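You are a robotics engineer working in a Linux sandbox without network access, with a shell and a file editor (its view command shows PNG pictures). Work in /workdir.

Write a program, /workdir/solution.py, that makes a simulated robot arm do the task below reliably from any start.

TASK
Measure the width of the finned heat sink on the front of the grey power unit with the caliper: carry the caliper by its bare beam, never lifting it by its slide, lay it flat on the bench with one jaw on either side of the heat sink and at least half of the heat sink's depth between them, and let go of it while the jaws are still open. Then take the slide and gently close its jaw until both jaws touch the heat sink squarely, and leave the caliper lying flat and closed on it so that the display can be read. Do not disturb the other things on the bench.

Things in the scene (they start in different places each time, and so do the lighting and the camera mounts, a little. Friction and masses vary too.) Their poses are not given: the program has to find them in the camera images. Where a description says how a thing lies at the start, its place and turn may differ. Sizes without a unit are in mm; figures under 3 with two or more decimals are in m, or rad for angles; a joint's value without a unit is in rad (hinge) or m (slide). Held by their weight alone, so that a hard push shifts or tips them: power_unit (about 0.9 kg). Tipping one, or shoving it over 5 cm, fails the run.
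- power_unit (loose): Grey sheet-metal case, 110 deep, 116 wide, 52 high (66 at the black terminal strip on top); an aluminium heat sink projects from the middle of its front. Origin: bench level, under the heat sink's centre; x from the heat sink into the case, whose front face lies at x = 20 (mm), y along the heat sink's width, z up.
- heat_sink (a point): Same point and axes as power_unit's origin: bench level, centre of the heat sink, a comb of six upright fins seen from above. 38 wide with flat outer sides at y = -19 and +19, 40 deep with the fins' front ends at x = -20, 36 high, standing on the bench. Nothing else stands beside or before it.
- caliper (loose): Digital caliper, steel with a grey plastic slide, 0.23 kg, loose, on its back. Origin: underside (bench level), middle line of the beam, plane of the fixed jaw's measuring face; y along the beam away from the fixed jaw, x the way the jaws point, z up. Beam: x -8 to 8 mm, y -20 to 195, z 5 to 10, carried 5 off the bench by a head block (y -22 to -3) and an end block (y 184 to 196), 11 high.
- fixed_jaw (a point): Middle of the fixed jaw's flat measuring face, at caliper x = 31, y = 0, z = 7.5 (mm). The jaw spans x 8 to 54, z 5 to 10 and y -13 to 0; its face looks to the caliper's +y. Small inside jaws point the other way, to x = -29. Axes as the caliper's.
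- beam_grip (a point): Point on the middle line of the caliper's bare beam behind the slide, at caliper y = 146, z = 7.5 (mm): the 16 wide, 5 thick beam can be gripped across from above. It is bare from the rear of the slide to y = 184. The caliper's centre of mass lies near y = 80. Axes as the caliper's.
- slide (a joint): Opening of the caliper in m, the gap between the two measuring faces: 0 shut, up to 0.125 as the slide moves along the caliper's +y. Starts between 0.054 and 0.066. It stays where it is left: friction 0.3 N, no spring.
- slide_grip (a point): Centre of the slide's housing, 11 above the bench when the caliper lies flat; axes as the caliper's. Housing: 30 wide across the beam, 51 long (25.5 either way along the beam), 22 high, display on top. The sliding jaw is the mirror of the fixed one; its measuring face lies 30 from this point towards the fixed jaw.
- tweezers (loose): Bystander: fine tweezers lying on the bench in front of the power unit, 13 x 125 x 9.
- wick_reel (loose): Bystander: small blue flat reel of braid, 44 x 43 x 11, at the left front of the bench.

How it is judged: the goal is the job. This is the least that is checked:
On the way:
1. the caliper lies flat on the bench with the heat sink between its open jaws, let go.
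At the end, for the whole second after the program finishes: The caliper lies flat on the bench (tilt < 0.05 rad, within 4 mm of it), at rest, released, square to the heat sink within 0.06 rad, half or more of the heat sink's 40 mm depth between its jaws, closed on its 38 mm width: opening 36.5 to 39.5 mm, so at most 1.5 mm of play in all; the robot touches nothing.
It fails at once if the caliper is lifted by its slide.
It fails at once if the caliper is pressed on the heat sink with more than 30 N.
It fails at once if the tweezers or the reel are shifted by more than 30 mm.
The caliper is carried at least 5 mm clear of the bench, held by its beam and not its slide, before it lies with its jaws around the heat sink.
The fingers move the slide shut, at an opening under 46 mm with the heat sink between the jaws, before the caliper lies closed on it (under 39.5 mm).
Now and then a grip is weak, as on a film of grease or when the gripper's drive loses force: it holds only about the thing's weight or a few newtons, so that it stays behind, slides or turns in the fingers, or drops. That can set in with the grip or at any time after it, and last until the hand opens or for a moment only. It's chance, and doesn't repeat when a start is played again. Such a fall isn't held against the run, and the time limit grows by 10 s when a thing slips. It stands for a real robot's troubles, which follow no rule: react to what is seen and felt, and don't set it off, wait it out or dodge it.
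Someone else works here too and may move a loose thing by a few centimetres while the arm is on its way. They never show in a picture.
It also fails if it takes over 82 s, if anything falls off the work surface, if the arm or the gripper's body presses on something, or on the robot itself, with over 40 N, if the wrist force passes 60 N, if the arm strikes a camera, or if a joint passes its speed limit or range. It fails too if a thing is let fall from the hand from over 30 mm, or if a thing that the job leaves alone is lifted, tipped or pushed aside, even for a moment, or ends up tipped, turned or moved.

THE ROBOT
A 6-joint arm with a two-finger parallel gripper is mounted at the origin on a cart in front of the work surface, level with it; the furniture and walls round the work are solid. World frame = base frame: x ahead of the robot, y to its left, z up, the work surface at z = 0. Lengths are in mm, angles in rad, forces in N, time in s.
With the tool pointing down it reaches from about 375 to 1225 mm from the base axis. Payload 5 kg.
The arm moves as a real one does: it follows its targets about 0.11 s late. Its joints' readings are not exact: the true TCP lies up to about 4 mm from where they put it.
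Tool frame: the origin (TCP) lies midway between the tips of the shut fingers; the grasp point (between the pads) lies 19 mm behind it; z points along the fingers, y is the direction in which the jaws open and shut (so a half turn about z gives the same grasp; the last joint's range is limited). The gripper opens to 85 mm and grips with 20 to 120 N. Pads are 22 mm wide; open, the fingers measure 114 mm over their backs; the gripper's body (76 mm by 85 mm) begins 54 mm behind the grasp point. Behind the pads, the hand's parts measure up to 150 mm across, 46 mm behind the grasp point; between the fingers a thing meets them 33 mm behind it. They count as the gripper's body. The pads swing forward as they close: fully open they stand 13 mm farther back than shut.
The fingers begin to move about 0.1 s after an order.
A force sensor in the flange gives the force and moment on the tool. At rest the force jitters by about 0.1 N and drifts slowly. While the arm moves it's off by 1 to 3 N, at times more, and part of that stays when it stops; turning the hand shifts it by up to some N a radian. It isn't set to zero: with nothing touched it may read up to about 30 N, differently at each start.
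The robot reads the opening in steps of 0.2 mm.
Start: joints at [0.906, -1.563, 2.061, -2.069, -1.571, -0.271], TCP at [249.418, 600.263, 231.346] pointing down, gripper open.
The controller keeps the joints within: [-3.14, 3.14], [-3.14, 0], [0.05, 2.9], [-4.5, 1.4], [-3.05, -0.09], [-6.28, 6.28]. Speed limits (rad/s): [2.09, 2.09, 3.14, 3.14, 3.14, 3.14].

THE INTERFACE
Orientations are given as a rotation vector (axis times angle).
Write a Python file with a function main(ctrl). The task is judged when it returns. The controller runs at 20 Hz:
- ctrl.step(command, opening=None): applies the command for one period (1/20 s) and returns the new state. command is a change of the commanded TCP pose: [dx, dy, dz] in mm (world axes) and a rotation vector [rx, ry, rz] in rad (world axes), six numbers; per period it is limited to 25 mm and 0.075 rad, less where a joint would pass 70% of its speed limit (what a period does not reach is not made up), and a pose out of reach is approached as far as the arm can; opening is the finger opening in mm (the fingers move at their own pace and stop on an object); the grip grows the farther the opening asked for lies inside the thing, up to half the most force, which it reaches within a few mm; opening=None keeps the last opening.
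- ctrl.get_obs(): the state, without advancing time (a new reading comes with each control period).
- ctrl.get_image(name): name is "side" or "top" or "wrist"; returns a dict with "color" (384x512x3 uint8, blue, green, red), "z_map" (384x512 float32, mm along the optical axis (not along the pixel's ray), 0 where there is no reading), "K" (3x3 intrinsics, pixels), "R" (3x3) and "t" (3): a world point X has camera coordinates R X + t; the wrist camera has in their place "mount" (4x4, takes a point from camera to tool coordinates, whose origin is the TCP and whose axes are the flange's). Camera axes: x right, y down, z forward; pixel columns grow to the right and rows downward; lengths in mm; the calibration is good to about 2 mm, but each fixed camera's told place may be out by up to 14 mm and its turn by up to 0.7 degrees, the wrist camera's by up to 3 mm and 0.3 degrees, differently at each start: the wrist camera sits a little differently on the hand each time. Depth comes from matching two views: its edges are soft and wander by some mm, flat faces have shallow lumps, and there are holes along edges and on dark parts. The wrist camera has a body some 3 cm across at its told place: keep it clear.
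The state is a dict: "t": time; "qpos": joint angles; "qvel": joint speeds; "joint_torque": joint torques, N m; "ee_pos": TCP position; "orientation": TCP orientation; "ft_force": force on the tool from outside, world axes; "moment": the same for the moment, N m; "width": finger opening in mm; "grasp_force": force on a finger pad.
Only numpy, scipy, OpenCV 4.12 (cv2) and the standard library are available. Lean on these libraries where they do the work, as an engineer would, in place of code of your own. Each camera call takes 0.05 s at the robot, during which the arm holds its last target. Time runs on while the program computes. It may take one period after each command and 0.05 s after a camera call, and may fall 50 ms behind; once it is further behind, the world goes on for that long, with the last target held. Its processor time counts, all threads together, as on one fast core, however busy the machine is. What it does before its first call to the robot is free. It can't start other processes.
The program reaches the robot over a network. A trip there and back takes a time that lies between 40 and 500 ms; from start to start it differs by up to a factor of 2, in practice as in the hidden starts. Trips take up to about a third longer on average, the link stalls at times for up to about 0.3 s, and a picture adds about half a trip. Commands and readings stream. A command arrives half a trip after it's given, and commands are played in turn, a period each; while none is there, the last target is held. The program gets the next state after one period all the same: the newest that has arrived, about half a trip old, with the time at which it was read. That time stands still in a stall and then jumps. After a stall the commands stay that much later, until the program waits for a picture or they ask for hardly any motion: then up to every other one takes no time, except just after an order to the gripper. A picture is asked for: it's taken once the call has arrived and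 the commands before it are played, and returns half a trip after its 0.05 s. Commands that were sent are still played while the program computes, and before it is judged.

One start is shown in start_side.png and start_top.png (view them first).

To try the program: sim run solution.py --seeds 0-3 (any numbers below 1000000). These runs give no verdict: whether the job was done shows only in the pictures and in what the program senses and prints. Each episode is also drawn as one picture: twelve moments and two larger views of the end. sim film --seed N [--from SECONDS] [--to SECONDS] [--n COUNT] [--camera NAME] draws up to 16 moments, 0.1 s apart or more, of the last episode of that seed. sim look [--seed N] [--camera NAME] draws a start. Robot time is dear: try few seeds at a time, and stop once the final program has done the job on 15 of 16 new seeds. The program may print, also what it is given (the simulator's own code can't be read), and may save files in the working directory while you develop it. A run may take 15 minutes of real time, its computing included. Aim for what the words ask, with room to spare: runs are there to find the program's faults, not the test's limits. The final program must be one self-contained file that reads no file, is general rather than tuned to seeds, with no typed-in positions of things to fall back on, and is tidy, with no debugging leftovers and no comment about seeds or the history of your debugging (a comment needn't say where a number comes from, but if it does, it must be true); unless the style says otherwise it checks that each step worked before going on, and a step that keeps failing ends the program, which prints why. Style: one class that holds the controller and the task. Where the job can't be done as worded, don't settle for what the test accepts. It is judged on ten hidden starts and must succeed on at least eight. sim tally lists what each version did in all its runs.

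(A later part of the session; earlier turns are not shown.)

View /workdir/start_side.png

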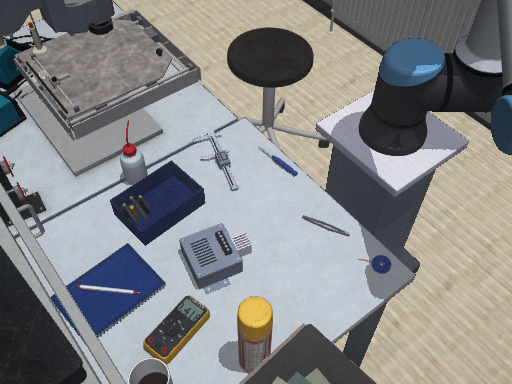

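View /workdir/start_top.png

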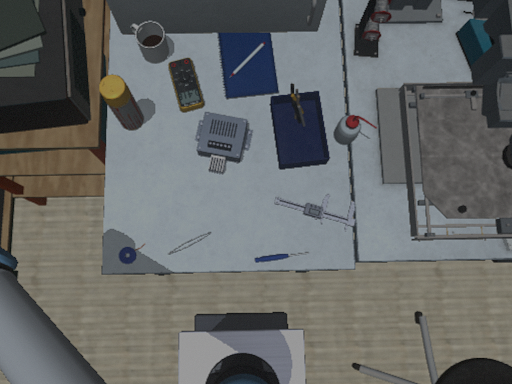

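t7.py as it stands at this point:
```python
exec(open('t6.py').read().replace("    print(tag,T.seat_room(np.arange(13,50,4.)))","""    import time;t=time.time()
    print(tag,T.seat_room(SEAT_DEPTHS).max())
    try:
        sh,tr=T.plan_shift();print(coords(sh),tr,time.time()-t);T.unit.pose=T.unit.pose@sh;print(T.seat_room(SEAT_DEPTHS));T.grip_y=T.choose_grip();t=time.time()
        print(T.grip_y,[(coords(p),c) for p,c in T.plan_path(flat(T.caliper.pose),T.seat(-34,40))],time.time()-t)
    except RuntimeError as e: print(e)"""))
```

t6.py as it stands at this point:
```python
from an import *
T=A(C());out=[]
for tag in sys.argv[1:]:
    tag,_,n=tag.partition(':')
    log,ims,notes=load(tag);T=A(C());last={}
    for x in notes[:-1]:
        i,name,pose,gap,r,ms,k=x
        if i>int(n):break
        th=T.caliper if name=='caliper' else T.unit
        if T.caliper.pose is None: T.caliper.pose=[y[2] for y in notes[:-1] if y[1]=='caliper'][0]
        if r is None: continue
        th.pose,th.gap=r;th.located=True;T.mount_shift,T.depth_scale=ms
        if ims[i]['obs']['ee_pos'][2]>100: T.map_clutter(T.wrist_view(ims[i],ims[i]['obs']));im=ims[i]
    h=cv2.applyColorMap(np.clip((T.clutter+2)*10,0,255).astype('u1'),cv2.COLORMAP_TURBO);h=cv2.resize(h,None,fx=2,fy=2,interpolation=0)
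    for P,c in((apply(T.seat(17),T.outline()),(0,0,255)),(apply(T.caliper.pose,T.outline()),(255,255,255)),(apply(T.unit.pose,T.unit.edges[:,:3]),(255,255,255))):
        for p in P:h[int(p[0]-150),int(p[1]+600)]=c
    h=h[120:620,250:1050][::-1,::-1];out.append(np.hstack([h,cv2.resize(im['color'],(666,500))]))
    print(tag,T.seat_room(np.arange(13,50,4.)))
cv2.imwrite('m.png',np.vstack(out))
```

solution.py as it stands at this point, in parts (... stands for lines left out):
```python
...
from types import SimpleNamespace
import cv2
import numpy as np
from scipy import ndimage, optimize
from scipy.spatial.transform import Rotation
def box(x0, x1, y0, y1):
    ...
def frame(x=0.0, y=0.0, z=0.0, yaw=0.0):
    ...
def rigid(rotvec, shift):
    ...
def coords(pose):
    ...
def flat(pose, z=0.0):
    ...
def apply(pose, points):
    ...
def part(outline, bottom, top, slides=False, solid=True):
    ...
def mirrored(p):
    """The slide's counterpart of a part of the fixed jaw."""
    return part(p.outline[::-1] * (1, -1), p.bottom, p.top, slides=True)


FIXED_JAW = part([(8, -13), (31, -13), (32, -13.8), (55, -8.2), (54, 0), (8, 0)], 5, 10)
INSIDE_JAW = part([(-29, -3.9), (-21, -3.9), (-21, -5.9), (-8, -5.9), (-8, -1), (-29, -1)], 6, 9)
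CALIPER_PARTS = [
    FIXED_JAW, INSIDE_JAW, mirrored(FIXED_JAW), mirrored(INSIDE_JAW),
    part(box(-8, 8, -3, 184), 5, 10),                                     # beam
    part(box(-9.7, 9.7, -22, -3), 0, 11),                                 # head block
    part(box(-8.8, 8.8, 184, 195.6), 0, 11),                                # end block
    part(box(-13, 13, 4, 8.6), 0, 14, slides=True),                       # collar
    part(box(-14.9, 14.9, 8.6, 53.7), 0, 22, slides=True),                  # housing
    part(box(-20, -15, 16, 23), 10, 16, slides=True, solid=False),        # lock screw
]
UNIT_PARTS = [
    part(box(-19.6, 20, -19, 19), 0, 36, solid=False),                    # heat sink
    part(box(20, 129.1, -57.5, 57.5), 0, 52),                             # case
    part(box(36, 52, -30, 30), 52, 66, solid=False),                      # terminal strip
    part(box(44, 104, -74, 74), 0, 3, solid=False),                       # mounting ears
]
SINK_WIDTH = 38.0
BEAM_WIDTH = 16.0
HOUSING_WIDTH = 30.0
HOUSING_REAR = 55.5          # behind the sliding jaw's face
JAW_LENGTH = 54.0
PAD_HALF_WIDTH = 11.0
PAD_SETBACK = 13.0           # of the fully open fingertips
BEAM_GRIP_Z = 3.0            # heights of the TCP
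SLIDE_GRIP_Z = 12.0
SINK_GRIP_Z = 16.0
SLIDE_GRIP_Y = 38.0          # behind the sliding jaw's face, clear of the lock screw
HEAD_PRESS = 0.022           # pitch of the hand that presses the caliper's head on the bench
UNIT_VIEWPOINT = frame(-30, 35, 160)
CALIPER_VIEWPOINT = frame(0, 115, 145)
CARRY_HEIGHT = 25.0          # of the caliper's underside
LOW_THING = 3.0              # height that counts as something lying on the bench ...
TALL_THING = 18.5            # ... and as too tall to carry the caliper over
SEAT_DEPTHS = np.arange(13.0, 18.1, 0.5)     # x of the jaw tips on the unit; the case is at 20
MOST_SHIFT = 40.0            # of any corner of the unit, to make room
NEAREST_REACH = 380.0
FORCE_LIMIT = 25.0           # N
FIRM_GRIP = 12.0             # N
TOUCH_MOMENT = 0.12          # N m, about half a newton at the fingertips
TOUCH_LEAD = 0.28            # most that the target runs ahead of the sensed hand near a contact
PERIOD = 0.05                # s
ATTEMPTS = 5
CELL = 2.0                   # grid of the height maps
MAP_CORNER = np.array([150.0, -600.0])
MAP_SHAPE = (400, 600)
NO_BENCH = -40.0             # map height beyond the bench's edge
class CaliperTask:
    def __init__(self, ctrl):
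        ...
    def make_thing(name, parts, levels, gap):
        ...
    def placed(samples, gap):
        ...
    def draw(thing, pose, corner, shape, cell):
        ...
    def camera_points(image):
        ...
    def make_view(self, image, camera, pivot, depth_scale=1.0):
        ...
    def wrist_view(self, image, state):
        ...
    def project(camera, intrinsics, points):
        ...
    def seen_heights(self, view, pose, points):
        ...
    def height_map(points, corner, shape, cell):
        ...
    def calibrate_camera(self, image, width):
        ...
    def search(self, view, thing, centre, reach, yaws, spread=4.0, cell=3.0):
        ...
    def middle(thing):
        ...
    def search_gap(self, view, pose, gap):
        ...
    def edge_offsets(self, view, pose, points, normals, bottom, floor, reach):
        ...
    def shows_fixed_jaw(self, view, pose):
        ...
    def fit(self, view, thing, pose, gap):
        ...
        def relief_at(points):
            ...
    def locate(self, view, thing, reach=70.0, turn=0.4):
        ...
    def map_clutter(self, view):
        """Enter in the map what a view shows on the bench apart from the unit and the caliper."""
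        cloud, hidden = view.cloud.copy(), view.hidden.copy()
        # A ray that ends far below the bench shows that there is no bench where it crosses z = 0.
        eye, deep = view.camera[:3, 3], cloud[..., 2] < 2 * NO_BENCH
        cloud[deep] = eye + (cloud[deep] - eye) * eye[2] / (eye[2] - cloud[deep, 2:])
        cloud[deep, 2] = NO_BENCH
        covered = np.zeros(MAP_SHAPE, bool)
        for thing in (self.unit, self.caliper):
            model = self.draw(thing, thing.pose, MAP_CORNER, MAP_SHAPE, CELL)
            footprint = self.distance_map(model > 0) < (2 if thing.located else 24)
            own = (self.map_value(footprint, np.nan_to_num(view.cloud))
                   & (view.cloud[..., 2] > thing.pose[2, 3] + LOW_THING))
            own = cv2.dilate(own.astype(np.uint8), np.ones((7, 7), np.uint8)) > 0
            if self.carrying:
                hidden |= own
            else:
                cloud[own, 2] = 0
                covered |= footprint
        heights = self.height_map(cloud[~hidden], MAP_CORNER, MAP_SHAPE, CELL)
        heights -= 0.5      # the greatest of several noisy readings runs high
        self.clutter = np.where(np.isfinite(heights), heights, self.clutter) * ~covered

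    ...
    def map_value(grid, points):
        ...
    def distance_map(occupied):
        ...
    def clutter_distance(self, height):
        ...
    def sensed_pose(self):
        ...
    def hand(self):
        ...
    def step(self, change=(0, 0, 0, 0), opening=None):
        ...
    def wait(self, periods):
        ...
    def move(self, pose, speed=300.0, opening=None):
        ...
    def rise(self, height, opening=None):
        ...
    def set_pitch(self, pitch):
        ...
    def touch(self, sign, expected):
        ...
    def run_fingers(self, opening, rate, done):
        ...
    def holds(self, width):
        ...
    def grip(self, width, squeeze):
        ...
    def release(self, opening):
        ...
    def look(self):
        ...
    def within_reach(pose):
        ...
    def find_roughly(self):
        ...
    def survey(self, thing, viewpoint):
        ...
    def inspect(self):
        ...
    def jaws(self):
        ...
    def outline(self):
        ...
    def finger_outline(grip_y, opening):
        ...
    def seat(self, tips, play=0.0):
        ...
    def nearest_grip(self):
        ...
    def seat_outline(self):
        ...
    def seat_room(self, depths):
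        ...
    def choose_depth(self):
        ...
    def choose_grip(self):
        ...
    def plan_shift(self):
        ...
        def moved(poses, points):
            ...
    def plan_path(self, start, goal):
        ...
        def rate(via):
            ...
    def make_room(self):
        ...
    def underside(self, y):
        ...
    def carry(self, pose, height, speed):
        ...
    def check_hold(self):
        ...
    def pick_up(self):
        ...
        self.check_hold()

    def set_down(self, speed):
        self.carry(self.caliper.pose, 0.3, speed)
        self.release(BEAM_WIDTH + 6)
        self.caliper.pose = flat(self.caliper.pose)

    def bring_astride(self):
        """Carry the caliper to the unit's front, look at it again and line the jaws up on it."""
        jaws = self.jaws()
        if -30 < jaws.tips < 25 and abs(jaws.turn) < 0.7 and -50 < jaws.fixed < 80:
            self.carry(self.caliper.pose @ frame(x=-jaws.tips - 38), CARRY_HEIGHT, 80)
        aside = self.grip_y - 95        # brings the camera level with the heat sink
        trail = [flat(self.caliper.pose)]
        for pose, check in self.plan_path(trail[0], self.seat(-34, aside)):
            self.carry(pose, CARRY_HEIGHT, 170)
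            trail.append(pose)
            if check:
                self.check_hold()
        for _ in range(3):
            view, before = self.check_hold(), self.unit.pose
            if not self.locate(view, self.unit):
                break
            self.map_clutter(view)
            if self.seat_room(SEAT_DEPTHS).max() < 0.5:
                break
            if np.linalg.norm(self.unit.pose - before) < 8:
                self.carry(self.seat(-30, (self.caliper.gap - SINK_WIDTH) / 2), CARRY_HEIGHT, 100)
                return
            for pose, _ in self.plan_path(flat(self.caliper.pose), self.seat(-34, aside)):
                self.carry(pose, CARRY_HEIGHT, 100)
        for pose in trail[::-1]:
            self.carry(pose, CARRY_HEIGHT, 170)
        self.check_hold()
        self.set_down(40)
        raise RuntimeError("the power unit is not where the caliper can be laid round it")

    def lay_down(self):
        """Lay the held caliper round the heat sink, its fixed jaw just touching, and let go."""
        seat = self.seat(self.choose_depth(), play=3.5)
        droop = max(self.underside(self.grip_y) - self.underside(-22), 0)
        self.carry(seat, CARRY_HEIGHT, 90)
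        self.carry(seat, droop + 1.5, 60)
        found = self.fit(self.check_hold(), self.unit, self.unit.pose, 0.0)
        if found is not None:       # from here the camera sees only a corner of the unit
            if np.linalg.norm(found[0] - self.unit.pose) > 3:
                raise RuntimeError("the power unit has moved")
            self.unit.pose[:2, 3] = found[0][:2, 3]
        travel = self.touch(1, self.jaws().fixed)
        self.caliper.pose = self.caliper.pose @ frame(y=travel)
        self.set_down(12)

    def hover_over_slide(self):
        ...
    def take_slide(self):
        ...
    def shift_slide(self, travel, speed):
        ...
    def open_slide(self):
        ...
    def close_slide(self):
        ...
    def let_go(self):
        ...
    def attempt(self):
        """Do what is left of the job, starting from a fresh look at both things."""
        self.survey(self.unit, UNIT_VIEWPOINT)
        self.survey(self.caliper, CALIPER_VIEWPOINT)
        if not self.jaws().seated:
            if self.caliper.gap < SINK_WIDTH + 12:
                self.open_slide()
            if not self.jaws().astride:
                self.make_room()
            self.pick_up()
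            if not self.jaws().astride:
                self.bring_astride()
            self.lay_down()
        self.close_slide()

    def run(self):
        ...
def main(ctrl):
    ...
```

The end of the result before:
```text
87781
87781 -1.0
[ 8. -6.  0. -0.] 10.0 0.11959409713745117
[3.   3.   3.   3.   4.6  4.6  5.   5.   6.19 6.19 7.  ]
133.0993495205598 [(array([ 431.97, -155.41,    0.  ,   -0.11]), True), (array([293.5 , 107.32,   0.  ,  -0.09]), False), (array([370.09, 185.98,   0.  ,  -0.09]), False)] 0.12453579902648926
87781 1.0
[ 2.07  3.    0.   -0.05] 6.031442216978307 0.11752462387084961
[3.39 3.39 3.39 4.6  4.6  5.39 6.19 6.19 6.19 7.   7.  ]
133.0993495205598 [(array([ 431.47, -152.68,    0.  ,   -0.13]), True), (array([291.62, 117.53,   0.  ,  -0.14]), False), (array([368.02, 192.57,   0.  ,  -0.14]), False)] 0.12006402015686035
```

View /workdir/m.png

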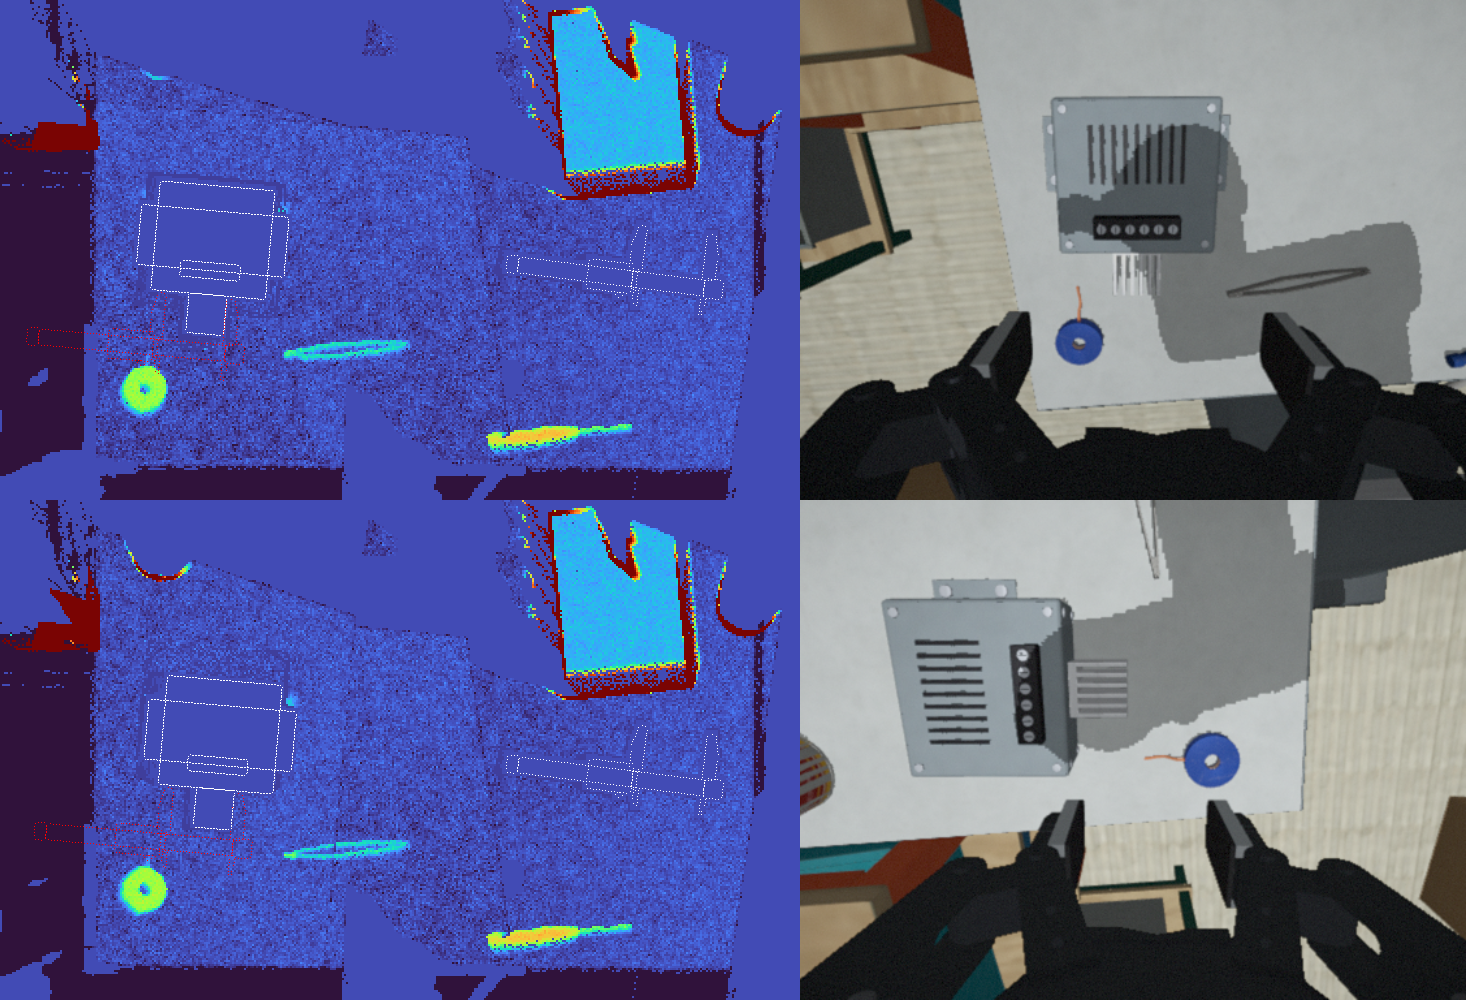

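```bash
cd /workdir; python3 - <<'E'
s=open('solution.py').read()
def rep(a,b):
    global s
    assert s.count(a)==1,(a,s.count(a))
    s=s.replace(a,b)
rep("LOW_THING = 3.0 ","LOW_THING = 4.3 ")
rep("box(44, 104, -74, 74)","box(50, 120, -74, 74)")
rep("thing.pose[2, 3] + LOW_THING))","thing.pose[2, 3] + 3))")
a=s.index("    def bring_astride");b=s.index("    def lay_down")
s=s[:a]+'''    def carry_to(self, goal):
        for pose, check in self.plan_path(flat(self.caliper.pose), goal):
            self.carry(pose, CARRY_HEIGHT, 170)
            if check:
                self.check_hold()

    def bring_before_sink(self):
        """Carry the caliper to the unit's front, look at it again and line the jaws up on it."""
        origin, jaws = flat(self.caliper.pose), self.jaws()
        if -30 < jaws.tips < 25 and abs(jaws.turn) < 0.7 and -50 < jaws.fixed < 80:
            self.carry(origin @ frame(x=-jaws.tips - 38), CARRY_HEIGHT, 80)
            origin = flat(self.caliper.pose)
        for _ in range(3):
            # Waiting to one side brings the camera level with the heat sink.
            self.carry_to(self.seat(-34, play=self.grip_y - 95))
            view, before = self.check_hold(), self.unit.pose
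            if not self.locate(view, self.unit):
                break
            self.map_clutter(view)
            if self.seat_room(SEAT_DEPTHS).max() < 0.5:
                break
            if np.linalg.norm(self.unit.pose - before) < 8:
                self.carry(self.seat(-30, (self.caliper.gap - SINK_WIDTH) / 2), CARRY_HEIGHT, 100)
                return
        self.carry_to(origin)
        self.check_hold()
        self.set_down(40)
        raise RuntimeError("the power unit is not where the caliper can be laid round it")

'''+s[b:]
rep("self.bring_astride()","self.bring_before_sink()")
open('solution.py','w').write(s)
E
OMP_NUM_THREADS=1 python3 t7.py 87781:3 4457:3 87069:3 15368:3 41785:3 18419:3 | grep -v array; awk 'length>100{print FILENAME": "FNR}' solution.py; cat solution.py
```

```text
87781 -1.0
[ 8. -6.  0. -0.] 10.0 0.12432193756103516
[3.39 3.39 4.6  4.6  4.6  4.6  6.19 6.19 6.19 6.19 7.79]
4457 -1.0
[ 2.67 14.97  0.   -0.15] 18.471252484189517 0.11020183563232422
[-1. -1. -1. -1. -1. -1. -1. -1. -1. -1.  1.]
87069 -1.0
[20.  0.  0. -0.] 20.0 0.085723876953125
[1. 3. 3. 3. 3. 5. 5. 5. 5. 7. 7.]
15368 -1.0
[10.  0.  0. -0.] 10.0 0.08402323722839355
[1. 1. 3. 3. 3. 3. 5. 5. 5. 5. 7.]
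41785 -1.0
[12.  6.  0. -0.] 13.416407864998739 0.08518266677856445
[3.39 3.39 3.39 5.39 5.39 5.39 5.39 7.39 7.39 7.39 7.39]
18419 -1.0
[  1.2  -11.92   0.     0.2 ] 18.772930079421478 0.08552789688110352
[5.39 7.79 7.79 7.79 7.79 8.99 8.99 8.99 8.99 6.19 6.19]
solution.py: 179
solution.py: 278
solution.py: 635
"""Lay the caliper around the power unit's heat sink and close its slide on it.

Lengths are in mm and angles in rad. Poses are 4x4 frames whose z is the height above the
bench. The hand's frame has x along the fingers' travel and y away from the wrist camera, so
that it is parallel to the caliper's frame in every grip.
"""
from types import SimpleNamespace

import cv2
import numpy as np
from scipy import ndimage, optimize
from scipy.spatial.transform import Rotation


def box(x0, x1, y0, y1):
    return [(x0, y0), (x1, y0), (x1, y1), (x0, y1)]


def frame(x=0.0, y=0.0, z=0.0, yaw=0.0):
    c, s = np.cos(yaw), np.sin(yaw)
    return np.array([[c, -s, 0, x], [s, c, 0, y], [0, 0, 1, z], [0, 0, 0, 1.0]])


def rigid(rotvec, shift):
    pose = np.eye(4)
    pose[:3, :3] = Rotation.from_rotvec(rotvec).as_matrix()
    pose[:3, 3] = shift
    return pose


def coords(pose):
    """x, y, z and yaw of a frame."""
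    return np.r_[pose[:3, 3], np.arctan2(-pose[0, 1], pose[1, 1])]


def flat(pose, z=0.0):
    """The level frame at height z that has the same place and yaw."""
    x, y, _, yaw = coords(pose)
    return frame(x, y, z, yaw)


def apply(pose, points):
    return points @ pose[:3, :3].T + pose[:3, 3]


def part(outline, bottom, top, slides=False, solid=True):
    """An upright prism; the outline runs anticlockwise. The top of a comb is not solid."""
    return SimpleNamespace(outline=np.array(outline, float), bottom=bottom, top=top,
                           slides=slides, solid=solid)


def mirrored(p):
    """The slide's counterpart of a part of the fixed jaw."""
    return part(p.outline[::-1] * (1, -1), p.bottom, p.top, slides=True)


FIXED_JAW = part([(8, -13), (31, -13), (32, -13.8), (55, -8.2), (54, 0), (8, 0)], 5, 10)
INSIDE_JAW = part([(-29, -3.9), (-21, -3.9), (-21, -5.9), (-8, -5.9), (-8, -1), (-29, -1)], 6, 9)
CALIPER_PARTS = [
    FIXED_JAW, INSIDE_JAW, mirrored(FIXED_JAW), mirrored(INSIDE_JAW),
    part(box(-8, 8, -3, 184), 5, 10),                                     # beam
    part(box(-9.7, 9.7, -22, -3), 0, 11),                                 # head block
    part(box(-8.8, 8.8, 184, 195.6), 0, 11),                                # end block
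    part(box(-13, 13, 4, 8.6), 0, 14, slides=True),                       # collar
    part(box(-14.9, 14.9, 8.6, 53.7), 0, 22, slides=True),                  # housing
    part(box(-20, -15, 16, 23), 10, 16, slides=True, solid=False),        # lock screw
]
UNIT_PARTS = [
    part(box(-19.6, 20, -19, 19), 0, 36, solid=False),                    # heat sink
    part(box(20, 129.1, -57.5, 57.5), 0, 52),                             # case
    part(box(36, 52, -30, 30), 52, 66, solid=False),                      # terminal strip
    part(box(50, 120, -74, 74), 0, 3, solid=False),                       # mounting ears
]

SINK_WIDTH = 38.0
BEAM_WIDTH = 16.0
HOUSING_WIDTH = 30.0
HOUSING_REAR = 55.5          # behind the sliding jaw's face
JAW_LENGTH = 54.0
PAD_HALF_WIDTH = 11.0
PAD_SETBACK = 13.0           # of the fully open fingertips

BEAM_GRIP_Z = 3.0            # heights of the TCP
SLIDE_GRIP_Z = 12.0
SINK_GRIP_Z = 16.0
SLIDE_GRIP_Y = 38.0          # behind the sliding jaw's face, clear of the lock screw
HEAD_PRESS = 0.022           # pitch of the hand that presses the caliper's head on the bench
UNIT_VIEWPOINT = frame(-30, 35, 160)
CALIPER_VIEWPOINT = frame(0, 115, 145)
CARRY_HEIGHT = 25.0          # of the caliper's underside
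LOW_THING = 4.3              # height that counts as something lying on the bench ...
TALL_THING = 18.5            # ... and as too tall to carry the caliper over
SEAT_DEPTHS = np.arange(13.0, 18.1, 0.5)     # x of the jaw tips on the unit; the case is at 20
MOST_SHIFT = 40.0            # of any corner of the unit, to make room
NEAREST_REACH = 380.0
FORCE_LIMIT = 25.0           # N
FIRM_GRIP = 12.0             # N
TOUCH_MOMENT = 0.12          # N m, about half a newton at the fingertips
TOUCH_LEAD = 0.28            # most that the target runs ahead of the sensed hand near a contact
PERIOD = 0.05                # s
ATTEMPTS = 5

CELL = 2.0                   # grid of the height maps
MAP_CORNER = np.array([150.0, -600.0])
MAP_SHAPE = (400, 600)
NO_BENCH = -40.0             # map height beyond the bench's edge


class CaliperTask:
    def __init__(self, ctrl):
        self.ctrl = ctrl
        self.unit = self.make_thing("power unit", UNIT_PARTS, levels=(36, 52, 66), gap=0.0)
        self.caliper = self.make_thing("caliper", CALIPER_PARTS, levels=(10, 22), gap=60.0)
        self.clutter = np.zeros(MAP_SHAPE, np.float32)
        self.mount_shift = np.zeros(3)
        self.depth_scale = 1.0
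        self.tip_contrast = 0.0
        self.bench_z = 0.0
        self.grip_y = 0.0
        self.carrying = False
        self.pitch = 0.0
        self.shifted = 0.0
        self.state = ctrl.get_obs()
        self.target = self.sensed_pose()

    # ------------------------------------------------------------------ models

    @staticmethod
    def make_thing(name, parts, levels, gap):
        """A thing's model, with sample points along its outlines and on its top faces."""
        edges, tops = [], []
        for index, p in enumerate(parts):
            for a, b in zip(p.outline, np.roll(p.outline, -1, axis=0)):
                length = np.linalg.norm(b - a)
                along = (b - a) / length
                for d in np.arange(2.0, length - 1.9, 1.5):
                    edges.append([*(a + d * along), p.top, p.slides, along[1], -along[0], p.bottom])
            low, high = p.outline.min(0), p.outline.max(0)
            pitch = 8.0 if (high - low).min() > 50 else 3.0
            contour = p.outline.astype(np.float32)
            tops += [[x, y, p.top, p.slides, index]
                     for x in np.arange(low[0] + 2.5, high[0], pitch)
                     for y in np.arange(low[1] + 2.5, high[1], pitch)
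                     if p.solid and cv2.pointPolygonTest(contour, (x, y), True) > 2.4]
        return SimpleNamespace(name=name, parts=parts, levels=levels, gap=gap,
                               pose=None, located=False,
                               edges=np.array(edges), tops=np.array(tops))

    @staticmethod
    def placed(samples, gap):
        """Sample points in the thing's frame with its slide at the given opening."""
        return samples[:, :3] + np.outer(samples[:, 3], (0, gap, 0))

    @staticmethod
    def draw(thing, pose, corner, shape, cell):
        """Height map of a thing's model; rows run along x and columns along y."""
        heights = np.zeros(shape, np.float32)
        for p in sorted(thing.parts, key=lambda p: p.top):
            outline = (p.outline + (0, thing.gap * p.slides)) @ pose[:2, :2].T + pose[:2, 3]
            pixels = np.rint((outline - corner) / cell * 16).astype(np.int32)
            cv2.fillPoly(heights, [pixels[:, ::-1]], float(p.top), shift=4)
        return heights

    # ------------------------------------------------------------------ views

    @staticmethod
    def camera_points(image):
        """Points in the camera's frame, with small holes filled and NaN in the large ones."""
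        depth = image["z_map"]
        share = cv2.blur((depth > 0).astype(np.float32), (3, 3))
        filled = np.where(depth > 0, depth, cv2.blur(depth, (3, 3)) / np.maximum(share, 0.1))
        filled[(depth <= 0) & (share < 0.5)] = np.nan
        rows, columns = np.indices(depth.shape, np.float32)
        k = image["K"].astype(np.float32)
        return np.dstack([(columns - k[0, 2]) / k[0, 0] * filled,
                          (rows - k[1, 2]) / k[1, 1] * filled, filled])

    def make_view(self, image, camera, pivot, depth_scale=1.0):
        """A point cloud, turned about the bench point under the pivot so that the bench is z = 0."""
        points = self.camera_points(image) * depth_scale
        bench = apply(camera, points[::4, ::4].reshape(-1, 3)) - (*pivot, 0)
        bench = bench[(abs(bench[:, 2]) < 30) & (np.hypot(bench[:, 0], bench[:, 1]) < 400)]
        if len(bench) < 300:
            raise RuntimeError("the bench is not in the picture")
        design = np.c_[bench[:, :2], np.ones(len(bench))]
        plane = np.array([0, 0, np.median(bench[:, 2])])
        for _ in range(4):
            error = abs(bench[:, 2] - design @ plane)
            near = error < 2.5 * np.median(error)
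            plane = np.linalg.lstsq(design[near], bench[near, 2], rcond=None)[0]
        camera = (frame(*pivot) @ rigid((-plane[1], plane[0], 0), (0, 0, 0))
                  @ frame(-pivot[0], -pivot[1], -plane[2]) @ camera)
        cloud = cv2.transform(points, camera[:3].astype(np.float32))
        return SimpleNamespace(cloud=cloud, camera=camera, K=image["K"], bench_z=plane[2],
                               hidden=np.zeros(cloud.shape[:2], bool))

    def wrist_view(self, image, state):
        mount = frame(*self.mount_shift) @ image["mount"]
        tool = rigid(state["orientation"], state["ee_pos"])
        view = self.make_view(image, tool @ mount, state["ee_pos"][:2], self.depth_scale)
        # The hand fills the picture from the fingertips down, and stands above them.
        tip_row = int(self.project(mount, image["K"], np.array([PAD_HALF_WIDTH + 3, 0, 0]))[1])
        hand = ~(view.cloud[..., 2] < state["ee_pos"][2] - view.bench_z - 3)
        hand[:tip_row] = False
        view.hidden = cv2.dilate(hand.astype(np.uint8), np.ones((9, 9), np.uint8)) > 0
        return view

    @staticmethod
    def project(camera, intrinsics, points):
        pixels = apply(np.linalg.inv(camera), points) @ intrinsics.T
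        return (pixels[..., :2] / pixels[..., 2:]).astype(np.float32)

    def seen_heights(self, view, pose, points):
        """For a 2-D array of points in a frame, the height in it of what is seen in their place."""
        pixels = self.project(view.camera, view.K, apply(pose, points))
        seen = cv2.remap(view.cloud, pixels, None, cv2.INTER_LINEAR, borderValue=(np.nan,) * 3)
        return (seen - pose[:3, 3]) @ pose[:3, 2]

    @staticmethod
    def height_map(points, corner, shape, cell):
        """Greatest height of the points in each cell, NaN where there are none."""
        points = points[np.isfinite(points).all(1)]
        cells = np.rint((points[:, :2] - corner) / cell).astype(int)
        inside = ((cells >= 0) & (cells < shape)).all(1)
        heights = np.full(shape, np.nan, np.float32)
        np.fmax.at(heights, tuple(cells[inside].T), points[inside, 2])
        return heights

    def calibrate_camera(self, image, width):
        """Correct the wrist camera's depth scale and place by how it sees the fully open pads."""
        sides, scale = np.array([-1, 1]), 1.0
        for _ in range(2):
            points = self.camera_points(image).reshape(-1, 3) * scale
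            x, y, z = apply(image["mount"], points).T
            pads = abs(z + PAD_SETBACK + 20) < 10
            faces = [np.median(y[pads & (abs(x) < 6) & (abs(y - s * width / 2) < 5)])
                     for s in sides]
            scale *= float(width / (faces[1] - faces[0]))
        middle = np.mean(faces)
        flank = np.median(x[pads & (abs(abs(y - middle) - width / 2 - 3.5) < 1.5)
                            & (abs(x - PAD_HALF_WIDTH) < 5)])
        if not (abs(scale - 1) < 0.03 and np.isfinite(flank)):
            raise RuntimeError("the wrist camera does not see the pads where they should be")
        # The tips are where the black inner faces give way to the bench behind them.
        depths = np.arange(-6.0, 6.0, 0.1) - PAD_SETBACK
        grey = image["color"].mean(2)
        for s in sides:
            across, down = np.meshgrid(flank - np.arange(4.0, 19.0), depths, indexing="ij")
            line = np.dstack([across, np.full_like(down, middle + s * width / 2), down])
            u, v = np.moveaxis(self.project(image["mount"], image["K"], line), -1, 0)
            profile = ndimage.map_coordinates(grey, [v, u], order=1).mean(0)
            self.tip_contrast += ndimage.gaussian_filter1d(profile, 8, order=1)
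        tips = depths[np.argmax(self.tip_contrast)]
        self.mount_shift = np.array([PAD_HALF_WIDTH - flank, -middle, -PAD_SETBACK - tips])
        self.depth_scale = scale

    # ------------------------------------------------------------------ finding things

    def search(self, view, thing, centre, reach, yaws, spread=4.0, cell=3.0):
        """Rough pose from matching the model's height levels to the view's."""
        half = int(135 / cell)
        size = 2 * (int(reach / cell) + half) + 1
        corner = np.asarray(centre) - size // 2 * cell
        heights = self.height_map(view.cloud[~view.hidden], corner, (size, size), cell)
        levels = np.array([0, *thing.levels], np.float32)
        votes = np.nan_to_num(1 - np.minimum(((heights[..., None] - levels) / spread) ** 2 / 2, 2))
        middle = frame(*-self.middle(thing))
        ring = cv2.getStructuringElement(cv2.MORPH_ELLIPSE, (9, 9))
        best, best_pose = -np.inf, None
        for yaw in yaws:
            turned = frame(yaw=yaw) @ middle
            model = self.draw(thing, turned, -half * cell, (2 * half + 1,) * 2, cell)
            template = (abs(model[..., None] - levels) < 2).astype(np.float32)
            template[..., 0] *= 0.5 * cv2.dilate((model > 0).astype(np.uint8), ring)
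            _, score, _, (column, row) = cv2.minMaxLoc(
                cv2.matchTemplate(votes, template, cv2.TM_CCORR))
            if score > best:
                best, best_pose = score, frame(*corner + cell * (np.r_[row, column] + half)) @ turned
        return best_pose

    @staticmethod
    def middle(thing):
        corners = np.vstack([p.outline for p in thing.parts])
        return (corners.min(0) + corners.max(0)) / 2

    def search_gap(self, view, pose, gap):
        """Rough opening from where the fixed jaw lies, given a pose that fits the slide."""
        gaps = np.arange(15.0, 126.0)
        jaw = self.caliper.tops[self.caliper.tops[:, 4] == 0, :3]
        points = jaw + np.outer(gap - gaps, (0, 1, 0))[:, None]
        matches = (abs(self.seen_heights(view, pose, points) - FIXED_JAW.top) < 2.5).mean(1)
        matches = ndimage.gaussian_filter1d(matches, 2)
        if matches.max() < 0.5:
            return pose, gap
        found = gaps[np.argmax(matches)]
< truncated lines 317-644 >
...tips."""
        free, points = self.clutter_distance(LOW_THING), self.seat_outline()
        return np.array([self.map_value(free, apply(self.seat(tips, 1.5), points)).min()
                         for tips in depths])

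    def choose_depth(self):
        room = self.seat_room(SEAT_DEPTHS)
        if room.max() < 0.5:
            raise RuntimeError("there is no room for the caliper in front of the heat sink")
        return SEAT_DEPTHS[np.argmax(np.minimum(room, 8))]

    def choose_grip(self):
        """The place on the bare beam nearest the slide that leaves the fingers room at both ends."""
        free = self.clutter_distance(LOW_THING)
        seat = self.seat(self.choose_depth())
        places = np.arange(self.nearest_grip(), 170, 2)
        room = np.array([min(
            self.map_value(free, apply(seat, self.finger_outline(y, BEAM_WIDTH + 6))).min(),
            self.map_value(free, apply(self.caliper.pose, self.finger_outline(y, 26))).min(), 3)
            for y in places])
        if room.max() < 0.5:
            raise RuntimeError("there is no room for the fingers beside the beam")
        return places[np.argmax(room)]

    def plan_shift(self):
        """The least shift of the unit, in its own frame, that leaves room for the caliper."""
        caliper = self.draw(self.caliper, self.caliper.pose, MAP_CORNER, MAP_SHAPE, CELL) > 0
        free = self.clutter_distance(LOW_THING)
        around = np.minimum.reduce([free, self.distance_map(caliper),
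                                    self.distance_map(self.clutter < NO_BENCH)])
        unit = flat(self.unit.pose)
        shifts = np.array([frame(x + 60, y, 0, yaw) @ frame(-60) for x in range(0, 37, 2)
                           for y in range(-36, 37, 6) for yaw in np.linspace(-0.2, 0.2, 9)])

        def moved(poses, points):
            return points[:, :2] @ poses[:, :2, :2].transpose(0, 2, 1) + poses[:, None, :2, 3]

        body = self.unit.edges[::4]
        travel = np.linalg.norm(moved(shifts, body) - body[:, :2], axis=2).max(1)
        shifts, travel = (a[travel <= max(MOST_SHIFT - self.shifted, 0)] for a in (shifts, travel))
        end = moved(unit @ shifts, body)
        start = moved(unit[None], body)
        clear = np.minimum(self.map_value(around, end), self.map_value(around, (start + end) / 2))
        seat = np.linalg.inv(unit) @ self.seat(SEAT_DEPTHS[-1], 1.5)
        room = self.map_value(free, moved(unit @ shifts @ seat, self.seat_outline())).min(1)
        usable = (room >= 0.5) & (clear >= np.minimum(self.map_value(around, start), 1)).all(1)
        if not usable.any():
            raise RuntimeError("there is no room for the caliper, and none to shift the unit to")
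        turn = abs(shifts[:, 1, 0])
        merit = 4 * np.minimum(room, 7) + 3 * np.minimum(clear.min(1), 5) - travel - 40 * turn
        best = np.argmax(np.where(usable, merit, -np.inf))
        return shifts[best], travel[best]

    def plan_path(self, start, goal):
        """Stops, each with a flag for checking the hold there, round tall and past low things."""
        unit = self.draw(self.unit, self.unit.pose, MAP_CORNER, MAP_SHAPE, CELL) > 0
        tall = np.minimum(self.distance_map(unit), self.clutter_distance(TALL_THING))
        low = self.clutter_distance(LOW_THING)
        outline = np.vstack([self.outline(), self.finger_outline(self.grip_y, BEAM_WIDTH)])[::2]
        centre = frame(y=80)
        first, last = coords(start @ centre), coords(goal @ centre)
        legs = 16
        shares = np.linspace(0, 1, legs)[:, None]

        def rate(via):
            way = np.vstack([first + shares * (via - first), via + shares * (last - via)])
            poses = np.array([frame(*w) for w in way]) @ np.linalg.inv(centre)
            points = outline @ poses[:, :2, :3].transpose(0, 2, 1) + poses[:, None, :2, 3]
            strides = np.linalg.norm(np.gradient(way * (1, 1, 0, 100), axis=0), axis=1)
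            room = self.map_value(tall, points).min(1)
            reach = np.hypot(*(poses @ (0, self.grip_y, 0, 1))[:, :2].T)
            over_low = self.map_value(low, points).min(1) < 6
            over_edge = self.map_value(self.clutter, way) < NO_BENCH
            cost = strides @ (1 + 3 * over_low + 20 * over_edge + np.maximum(12 - room, 0) ** 2
                              + np.maximum(NEAREST_REACH - reach, 0))
            direct = via is first
            return SimpleNamespace(cost=cost - 60 * direct, blocked=room.min() < min(3, room[0]),
                                   over_low=over_low, poses=poses, direct=direct)

        vias = [np.r_[(first + share * (last - first))[:2] + shift * goal[:2, 0], 0, yaw]
                for share in (-0.1, 0, 0.2, 0.4, 0.6, 0.8) for shift in np.arange(-160, 61, 20)
                for yaw in (first[3], (first[3] + last[3]) / 2, last[3])]
        best = min(map(rate, [first, *vias]), key=lambda path: (path.blocked, path.cost))
        if best.blocked:
            raise RuntimeError("there is no free way to the heat sink")
        stops = {} if best.direct else {legs - 1: False}
        before_low = np.argmax(best.over_low) - 1
        if before_low > 0 and np.linalg.norm(best.poses[before_low] - start) > 40:
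            stops[before_low] = True
        return [(best.poses[i], stops[i]) for i in sorted(stops)] + [(goal, False)]

    # ------------------------------------------------------------------ the job

    def make_room(self):
        """If something lies where the caliper must go, slide the unit a little away from it."""
        if self.seat_room(SEAT_DEPTHS).max() >= 2.5:
            return
        grip = frame(-6, 0, SINK_GRIP_Z, np.pi / 2)
        self.survey(self.unit, frame(40, 0, 170) @ grip)
        shift, travel = self.plan_shift()
        if travel < 1:
            return
        print(f"something lies where the caliper must go: sliding the unit {travel:.0f} mm")
        goal = flat(self.unit.pose) @ shift
        self.move(flat(self.unit.pose) @ frame(z=45) @ grip, opening=SINK_WIDTH + 14)
        before = self.unit.pose
        if not self.locate(self.look(), self.unit) or np.linalg.norm(self.unit.pose - before) > 4:
            raise RuntimeError("the power unit has moved")
        self.move(flat(self.unit.pose) @ grip, 80)
        self.grip(SINK_WIDTH, squeeze=3)
        self.shifted += travel
        self.move(goal @ grip, 30)
        self.release(SINK_WIDTH + 10)
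        self.unit.pose = goal
        self.survey(self.unit, UNIT_VIEWPOINT)

    def underside(self, y):
        return apply(self.caliper.pose, np.array([0, y, 0]))[2]

    def carry(self, pose, height, speed):
        """Move the held caliper to a pose, with its underside at a height below the fingers."""
        before = self.hand()
        z = before[2, 3] + height - self.underside(self.grip_y)
        try:
            self.move(flat(flat(pose) @ np.linalg.inv(flat(self.caliper.pose)) @ before, z), speed)
        finally:
            self.caliper.pose = self.hand() @ np.linalg.inv(before) @ self.caliper.pose

    def check_hold(self):
        """A fresh view, after checking in it that the caliper still sits level in the fingers."""
        view = self.look()
        found = self.fit(view, self.caliper, self.caliper.pose, self.caliper.gap)
        if found is None or np.hypot(*found[0][2, :2]) > 0.045 or not self.holds(BEAM_WIDTH):
            raise RuntimeError("the caliper slipped in the fingers")
        self.caliper.pose = found[0]
        return view

    def pick_up(self):
        """Take the caliper by its bare beam and lift it clear of the bench."""
        self.grip_y = self.choose_grip()
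        self.rise(45)
        for _ in range(3):
            self.move(flat(self.caliper.pose) @ frame(y=self.grip_y, z=36), 250, opening=26)
            before = self.caliper.pose
            if not self.locate(self.look(), self.caliper):
                raise RuntimeError("lost sight of the caliper")
            if np.linalg.norm(self.caliper.pose - before) < 4:
                break
            self.grip_y = self.choose_grip()
        else:
            raise RuntimeError("the caliper does not stay in its place")
        z = BEAM_GRIP_Z + max(self.underside(self.grip_y), 0)
        self.move(flat(self.caliper.pose) @ frame(y=self.grip_y, z=z), 70)
        self.grip(BEAM_WIDTH, squeeze=8)
        self.carrying = True
        self.carry(self.caliper.pose, CARRY_HEIGHT, 60)
        self.check_hold()

    def set_down(self, speed):
        self.carry(self.caliper.pose, 0.3, speed)
        self.release(BEAM_WIDTH + 6)
        self.caliper.pose = flat(self.caliper.pose)

    def carry_to(self, goal):
        for pose, check in self.plan_path(flat(self.caliper.pose), goal):
            self.carry(pose, CARRY_HEIGHT, 170)
            if check:
                self.check_hold()

    def bring_before_sink(self):
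        """Carry the caliper to the unit's front, look at it again and line the jaws up on it."""
        origin, jaws = flat(self.caliper.pose), self.jaws()
        if -30 < jaws.tips < 25 and abs(jaws.turn) < 0.7 and -50 < jaws.fixed < 80:
            self.carry(origin @ frame(x=-jaws.tips - 38), CARRY_HEIGHT, 80)
            origin = flat(self.caliper.pose)
        for _ in range(3):
            # Waiting to one side brings the camera level with the heat sink.
            self.carry_to(self.seat(-34, play=self.grip_y - 95))
            view, before = self.check_hold(), self.unit.pose
            if not self.locate(view, self.unit):
                break
            self.map_clutter(view)
            if self.seat_room(SEAT_DEPTHS).max() < 0.5:
                break
            if np.linalg.norm(self.unit.pose - before) < 8:
                self.carry(self.seat(-30, (self.caliper.gap - SINK_WIDTH) / 2), CARRY_HEIGHT, 100)
                return
        self.carry_to(origin)
        self.check_hold()
        self.set_down(40)
        raise RuntimeError("the power unit is not where the caliper can be laid round it")

    def lay_down(self):
        """Lay the held caliper round the heat sink, its fixed jaw just touching, and let go."""
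        seat = self.seat(self.choose_depth(), play=3.5)
        droop = max(self.underside(self.grip_y) - self.underside(-22), 0)
        self.carry(seat, CARRY_HEIGHT, 90)
        self.carry(seat, droop + 1.5, 60)
        found = self.fit(self.check_hold(), self.unit, self.unit.pose, 0.0)
        if found is not None:       # from here the camera sees only a corner of the unit
            if np.linalg.norm(found[0] - self.unit.pose) > 3:
                raise RuntimeError("the power unit has moved")
            self.unit.pose[:2, 3] = found[0][:2, 3]
        travel = self.touch(1, self.jaws().fixed)
        self.caliper.pose = self.caliper.pose @ frame(y=travel)
        self.set_down(12)

    def hover_over_slide(self):
        self.rise(36)
        self.move(flat(self.caliper.pose) @ frame(y=self.caliper.gap + SLIDE_GRIP_Y, z=55),
                  150, opening=HOUSING_WIDTH + 12)

    def take_slide(self):
        """Grip the slide, leaning on the head so that the beam stays where it lies."""
        self.move(flat(self.caliper.pose)
                  @ frame(y=self.caliper.gap + SLIDE_GRIP_Y, z=SLIDE_GRIP_Z), 80)
        self.grip(HOUSING_WIDTH, squeeze=2)
        self.set_pitch(HEAD_PRESS)

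    def shift_slide(self, travel, speed):
        self.move(self.hand() @ frame(y=travel), speed)
        self.caliper.gap += travel

    def open_slide(self):
        """Open jaws that stand too narrow to be laid round the heat sink."""
        self.hover_over_slide()
        if not self.locate(self.look(), self.caliper):
            raise RuntimeError("lost sight of the caliper")
        self.take_slide()
        self.shift_slide(SINK_WIDTH + 20 - self.caliper.gap, 30)
        self.release(HOUSING_WIDTH + 10)
        self.survey(self.caliper, CALIPER_VIEWPOINT)
        if self.caliper.gap < SINK_WIDTH + 12:
            raise RuntimeError("the slide did not open")

    def close_slide(self):
        """Close the sliding jaw on the heat sink, let go and check the result."""
        self.hover_over_slide()
        jaws = self.inspect()
        if not jaws.seated:
            raise RuntimeError("the caliper does not lie squarely against the heat sink")
        self.take_slide()
        self.shift_slide(-max(jaws.sliding - 3, 0), 25)
        jaws = self.inspect()
        if not jaws.seated or jaws.sliding > 6:
            raise RuntimeError("the slide did not follow the fingers, or the beam went with it")
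        self.caliper.gap -= self.touch(-1, jaws.sliding)
        if self.caliper.gap > SINK_WIDTH + 0.3:
            self.shift_slide(SINK_WIDTH - self.caliper.gap, 2)
        self.release(HOUSING_WIDTH + 10)
        self.rise(55)
        if not self.inspect().seated or abs(self.caliper.gap - SINK_WIDTH) > 0.8:
            raise RuntimeError("the jaws are not closed squarely on the heat sink")

    def let_go(self):
        """After a failed step: lower what the fingers still hold, and open them."""
        self.wait(10)
        if self.carrying and self.state["width"] > BEAM_WIDTH - 6:
            self.carrying = False
            # The tips stay above the top of the beam, which may yet fall out under them.
            fingers = apply(self.hand(), self.finger_outline(0, BEAM_WIDTH + 8))
            z = max(self.map_value(self.clutter, fingers).max(), FIXED_JAW.top) + 1.5
            if z < self.hand()[2, 3]:
                self.move(flat(self.hand(), z), 30)
        if self.hand()[2, 3] < 34:
            self.release(max(self.state["width"], BEAM_WIDTH - 2) + 10)
        self.carrying = False
        self.caliper.pose = flat(self.caliper.pose)

    def attempt(self):
        """Do what is left of the job, starting from a fresh look at both things."""
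        self.survey(self.unit, UNIT_VIEWPOINT)
        self.survey(self.caliper, CALIPER_VIEWPOINT)
        if not self.jaws().seated:
            if self.caliper.gap < SINK_WIDTH + 12:
                self.open_slide()
            if not self.jaws().astride:
                self.make_room()
            self.pick_up()
            if not self.jaws().astride:
                self.bring_before_sink()
            self.lay_down()
        self.close_slide()

    def run(self):
        self.find_roughly()
        for attempt in range(ATTEMPTS):
            try:
                if attempt:
                    self.let_go()
                self.attempt()
            except RuntimeError as trouble:
                print(f"attempt {attempt + 1} failed: {trouble}")
                continue
            self.move(self.within_reach(flat(self.hand(), 200) @ frame(x=-60)))
            self.wait(6)
            print(f"the caliper is closed on the heat sink; opening {self.caliper.gap:.1f} mm")
            return
        self.let_go()
        self.rise(120)
        print(f"giving up after {ATTEMPTS} attempts")


def main(ctrl):
    CaliperTask(ctrl).run()
```

```bash
cd /workdir; python3 - <<'E'
s=open('solution.py').read()
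def rep(a,b):
    global s
    assert s.count(a)==1,(a,s.count(a))
    s=s.replace(a,b)
rep("0, 11),                                # end block","0, 11),                              # end block")
rep("slides=True),                  # housing","slides=True),                # housing")
rep('''"""An upright prism; the outline runs anticlockwise. The top of a comb is not solid."""''','''"""An upright prism with an anticlockwise outline; solid if its top is one flat face."""''')
rep('''"""A point cloud, turned about the bench point under the pivot so that the bench is z = 0."""''','''"""A point cloud, levelled about the pivot so that the bench is the plane z = 0."""''')
rep('''                best, best_pose = score, frame(*corner + cell * (np.r_[row, column] + half)) @ turned
''','''                place = corner + cell * (np.r_[row, column] + half)
                best, best_pose = score, frame(*place) @ turned
''')
rep('''"""The place on the bare beam nearest the slide that leaves the fingers room at both ends."""''','''"""The place on the bare beam nearest the slide with room to pick it up and lay it down."""''')
rep('''        """A thing's model, with sample points along its outlines and on its top faces."""''','''        """A thing's model, with sample points along its outlines and on its top faces.

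        Rows of edges: x, y, top, slides, outward normal x and y, bottom.
        Rows of tops: x, y, top, slides, index of the part.
        """''')
rep('''gap=gap,
                               pose=None, located=False,
                               edges=''','''gap=gap, pose=None,
                               located=False, edges=''')
rep("        self.shifted = 0.0\n","        self.unit_home = None\n")
rep("        self.shifted += travel\n","")
rep('''        travel = np.linalg.norm(moved(shifts, body) - body[:, :2], axis=2).max(1)
        shifts, travel = (a[travel <= max(MOST_SHIFT - self.shifted, 0)] for a in (shifts, travel))
        end = moved(unit @ shifts, body)
        start = moved(unit[None], body)
''','''        from_home = moved(unit @ shifts, body) - moved(self.unit_home[None], body)
        shifts = shifts[np.linalg.norm(from_home, axis=2).max(1) <= MOST_SHIFT]
        start, end = moved(unit[None], body), moved(unit @ shifts, body)
        travel = np.linalg.norm(end - start, axis=2).max(1)
''')
rep('''        shift, travel = self.plan_shift()
''','''        if self.unit_home is None:
            self.unit_home = flat(self.unit.pose)
        shift, travel = self.plan_shift()
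''')
rep('''    def open_slide(self):
        """Open jaws that stand too narrow to be laid round the heat sink."""''','''    def reset_slide(self):
        """Set jaws that are too narrow for the heat sink, or leave too little bare beam."""''')
rep("self.shift_slide(SINK_WIDTH + 20 - self.caliper.gap, 30)","self.shift_slide(CARRY_GAP - self.caliper.gap, 30)")
rep('''        if self.caliper.gap < SINK_WIDTH + 12:
            raise RuntimeError("the slide did not open")''','''        if abs(self.caliper.gap - CARRY_GAP) > 10:
            raise RuntimeError("the slide did not follow the fingers")''')
rep('''            if self.caliper.gap < SINK_WIDTH + 12:
                self.open_slide()''','''            if not CARRY_GAP - 10 < self.caliper.gap < CARRY_GAP + 20:
                self.reset_slide()''')
rep("gap=60.0)","gap=CARRY_GAP)")
rep("LOW_THING = 4.3 ","CARRY_GAP = 60.0             # usual opening of the jaws before they are closed\nLOW_THING = 4.3 ")
rep('''        self.let_go()
        self.rise(120)
        print(f"giving up after {ATTEMPTS} attempts")
''','''        print(f"giving up after {ATTEMPTS} attempts")
        self.let_go()
        self.rise(120)
''')
open('solution.py','w').write(s)
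E
cat > t8.py <<'E'
exec(open('t6.py').read().replace("    print(tag,T.seat_room(np.arange(13,50,4.)))","""    X,Y=np.meshgrid(np.arange(-36,-76,-2.),np.arange(*YR,-2.),indexing='ij');print(tag,n,T.seat_room(SEAT_DEPTHS).max());print(np.rint(T.map_value(T.clutter,apply(T.unit.pose,np.dstack([X,Y,0*X])))).astype(int).clip(0))"""),dict(globals(),YR=eval(__import__('os').environ['YR'])))
E
YR="(76,46)" python3 t8.py 87781:2 87781:3;  YR="(40,-30)" python3 t8.py 4457:3
```

```text
87781 2 -1.0
[[ 1  1  1  1  0  0  0  0  0  0  0  0  1  1  0]
 [ 0  1  0  0  0  0  0  0  0  0  0  1  1  0  0]
 [ 0  1  0  0  0  0  0  0  0  1  0  0  2  0  1]
 [ 0  1  1  0  0  0  0  0  0  0  0  0  1  0  0]
 [ 0  0  0  0  0  0  0  0  0  0  1  0  1  1  0]
 [ 0  0  0  0  0  0  1  0  0  0  0  0  2  0  1]
 [ 0  0  0  0  0  1  0  0  0  0  0  1  2  0  0]
 [ 0  0  0  0  0  0  1  0  0  0  1  1  3  0  1]
 [ 1  0  0  0  0  0  0  0  0  0  0  2  1  0  0]
 [ 0  0  0  1  1  1  0  0  0  0  1  3  1  0  0]
 [ 0  0  0  0  1  1  0  1  1  1  3  4  2  0  0]
 [ 0  1  0  0  1  2  3  1  6  4  4  5  3  8  2]
 [ 0  0  1  1  2  5  9  9  9 11 11 11  8 10 10]
 [ 0  0  1  5  7 10  9 10 11 10 11 11 11 10 10]
 [ 0  1  3  6  8 10  9 11 10 10 11 10 11 11 10]
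 [ 0  0  3  6  7  9 10 10 11 11 10 10 10 11 10]
 [ 1  1  5  8  9 10 10 10 11 10 11 10 10 12 10]
 [ 1  3  7  9 10  9 10 10 10 11 11 10 10 11 12]
 [ 3  4 10 10 10  9 10 10  9 10 10 11 11  9 12]
 [ 0  8 10 11 11  9 11 10 10 10 10  9 10  9 10]]
87781 3 -1.0
[[ 0  0  0  0  0  0  0  1  0  0  0  1  0  0  0]
 [ 0  1  0  0  0  1  0  0  0  0  0  0  0  0  0]
 [ 0  0  0  0  0  0  0  0  0  0  0  0  0  0  0]
 [ 0  1  1  0  0  0  0  0  0  0  0  0  1  1  1]
 [ 1  0  0  0  0  0  0  0  1  0  1  0  1  1  0]
 [ 1  0  0  1  0  0  0  1  0  0  0  2  2  0  0]
 [ 1  0  1  0  0  1  0  0  0  0  1  3  2  0  0]
 [ 0  0  0  0  0  0  0  0  0  0  0  3  1  1  0]
 [ 0  0  0  0  0  0  0  0  0  0  0  3  1  0  1]
 [ 2  0  0  0  0  0  0  0  0  0  1  2  2  0  0]
 [ 0  0  0  0  0  0  0  0  0  0  2  4  1  0  1]
 [ 0  1  1  0  0  0  0  1  8  8 10  9  9 10  7]
 [ 0  0  0  0  1  0  0  2  9 10 11 10 11 11 10]
 [ 0  0  0  0  4 10 11 11  9 11 11 11 10 11 11]
 [ 0  0  0  0  3  9 10 10 10 11  9 10 11 10 10]
 [ 0  0  1  0 10 11 10 10  9 10 11 12 11 10 10]
 [ 0  0  1  9 10 11 10 10 10 11  9 12 10 11 10]
 [ 0  1  5 10 11 11 10 11 11 11 11 11 11 11 11]
 [ 0  3  8 11 10 10 10 10 11 11 10 10 10 11 11]
 [ 2  7 11  9 10 10 10 11  9  9 10  9  9 10 10]]
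4457 3 -1.0
[[1 1 1 1 0 0 1 0 0 3 3 0 0 0 0 0 0 0 0 0 1 0 1 1 1 0 0 0 0 0 0 0 0 1 0]
 [1 2 0 1 0 0 0 1 0 1 0 1 0 0 2 0 0 0 0 0 0 0 0 0 0 0 0 0 0 0 0 0 0 0 1]
 [0 0 0 0 1 0 0 1 0 0 0 0 0 0 0 0 0 0 0 0 0 0 0 0 0 0 0 0 0 0 0 0 0 0 0]
 [1 0 1 1 1 2 2 0 0 1 0 0 0 0 1 1 0 0 0 0 0 0 0 0 0 0 0 0 0 1 0 0 0 0 1]
 [0 0 0 0 0 0 0 0 0 0 0 1 1 0 0 0 1 1 1 0 0 0 0 0 0 0 0 0 0 0 0 0 1 0 0]
 [1 0 0 0 1 1 0 1 0 0 1 1 0 1 1 0 0 0 0 0 0 0 0 0 0 0 0 1 0 1 0 0 0 0 0]
 [1 0 0 0 1 1 1 0 0 1 1 0 0 0 0 0 1 0 1 0 0 0 0 0 2 0 0 0 0 1 0 0 0 1 0]
 [1 0 1 0 0 0 0 1 1 0 0 0 1 0 0 0 0 0 0 0 0 1 0 0 0 0 0 0 0 1 0 0 0 0 1]
 [0 0 1 1 1 1 1 0 0 0 0 0 0 0 1 1 0 0 0 0 0 0 0 0 0 1 0 0 0 1 0 1 0 0 0]
 [1 0 0 0 0 0 0 1 1 0 0 0 0 0 1 1 0 0 0 0 0 0 0 0 0 0 1 1 0 0 0 1 1 1 1]
 [0 1 0 0 1 1 0 0 5 1 0 0 0 1 6 6 5 1 0 1 2 1 8 0 0 0 0 1 1 1 0 0 0 1 0]
 [6 1 7 7 1 1 6 8 6 6 6 7 6 6 6 6 5 7 6 6 6 7 6 5 4 5 7 7 8 1 0 1 1 1 2]
 [6 7 6 6 7 5 5 5 4 5 7 6 5 4 3 4 4 6 5 5 6 6 6 6 7 7 5 5 5 6 7 7 7 7 6]
 [5 0 4 0 4 4 4 3 0 1 5 4 0 3 3 0 4 4 4 1 5 5 4 0 0 4 5 3 0 6 6 0 5 2 2]
 [6 5 6 6 4 2 2 2 1 1 3 1 0 1 1 1 1 2 1 1 0 1 1 4 3 0 0 1 2 0 0 5 5 3 3]
 [4 6 5 5 6 6 6 6 5 6 1 0 1 0 1 1 0 2 1 0 0 7 1 1 0 1 0 1 2 2 2 0 3 5 7]
 [4 3 3 3 6 6 5 6 5 5 6 6 5 5 8 7 1 0 5 7 7 5 6 4 5 5 4 8 6 3 5 8 7 6 7]
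 [1 1 2 1 2 3 2 1 4 3 7 6 6 6 7 7 7 6 6 5 4 4 7 7 6 6 8 6 7 7 7 7 5 6 5]
 [0 0 1 1 2 1 1 1 1 2 4 3 5 5 3 4 3 6 0 2 3 0 4 5 4 6 6 5 0 5 0 0 0 4 0]
 [0 1 0 0 1 0 0 0 0 1 2 2 3 0 0 0 4 2 3 1 1 1 0 3 3 0 4 2 2 4 4 2 3 2 1]]
```

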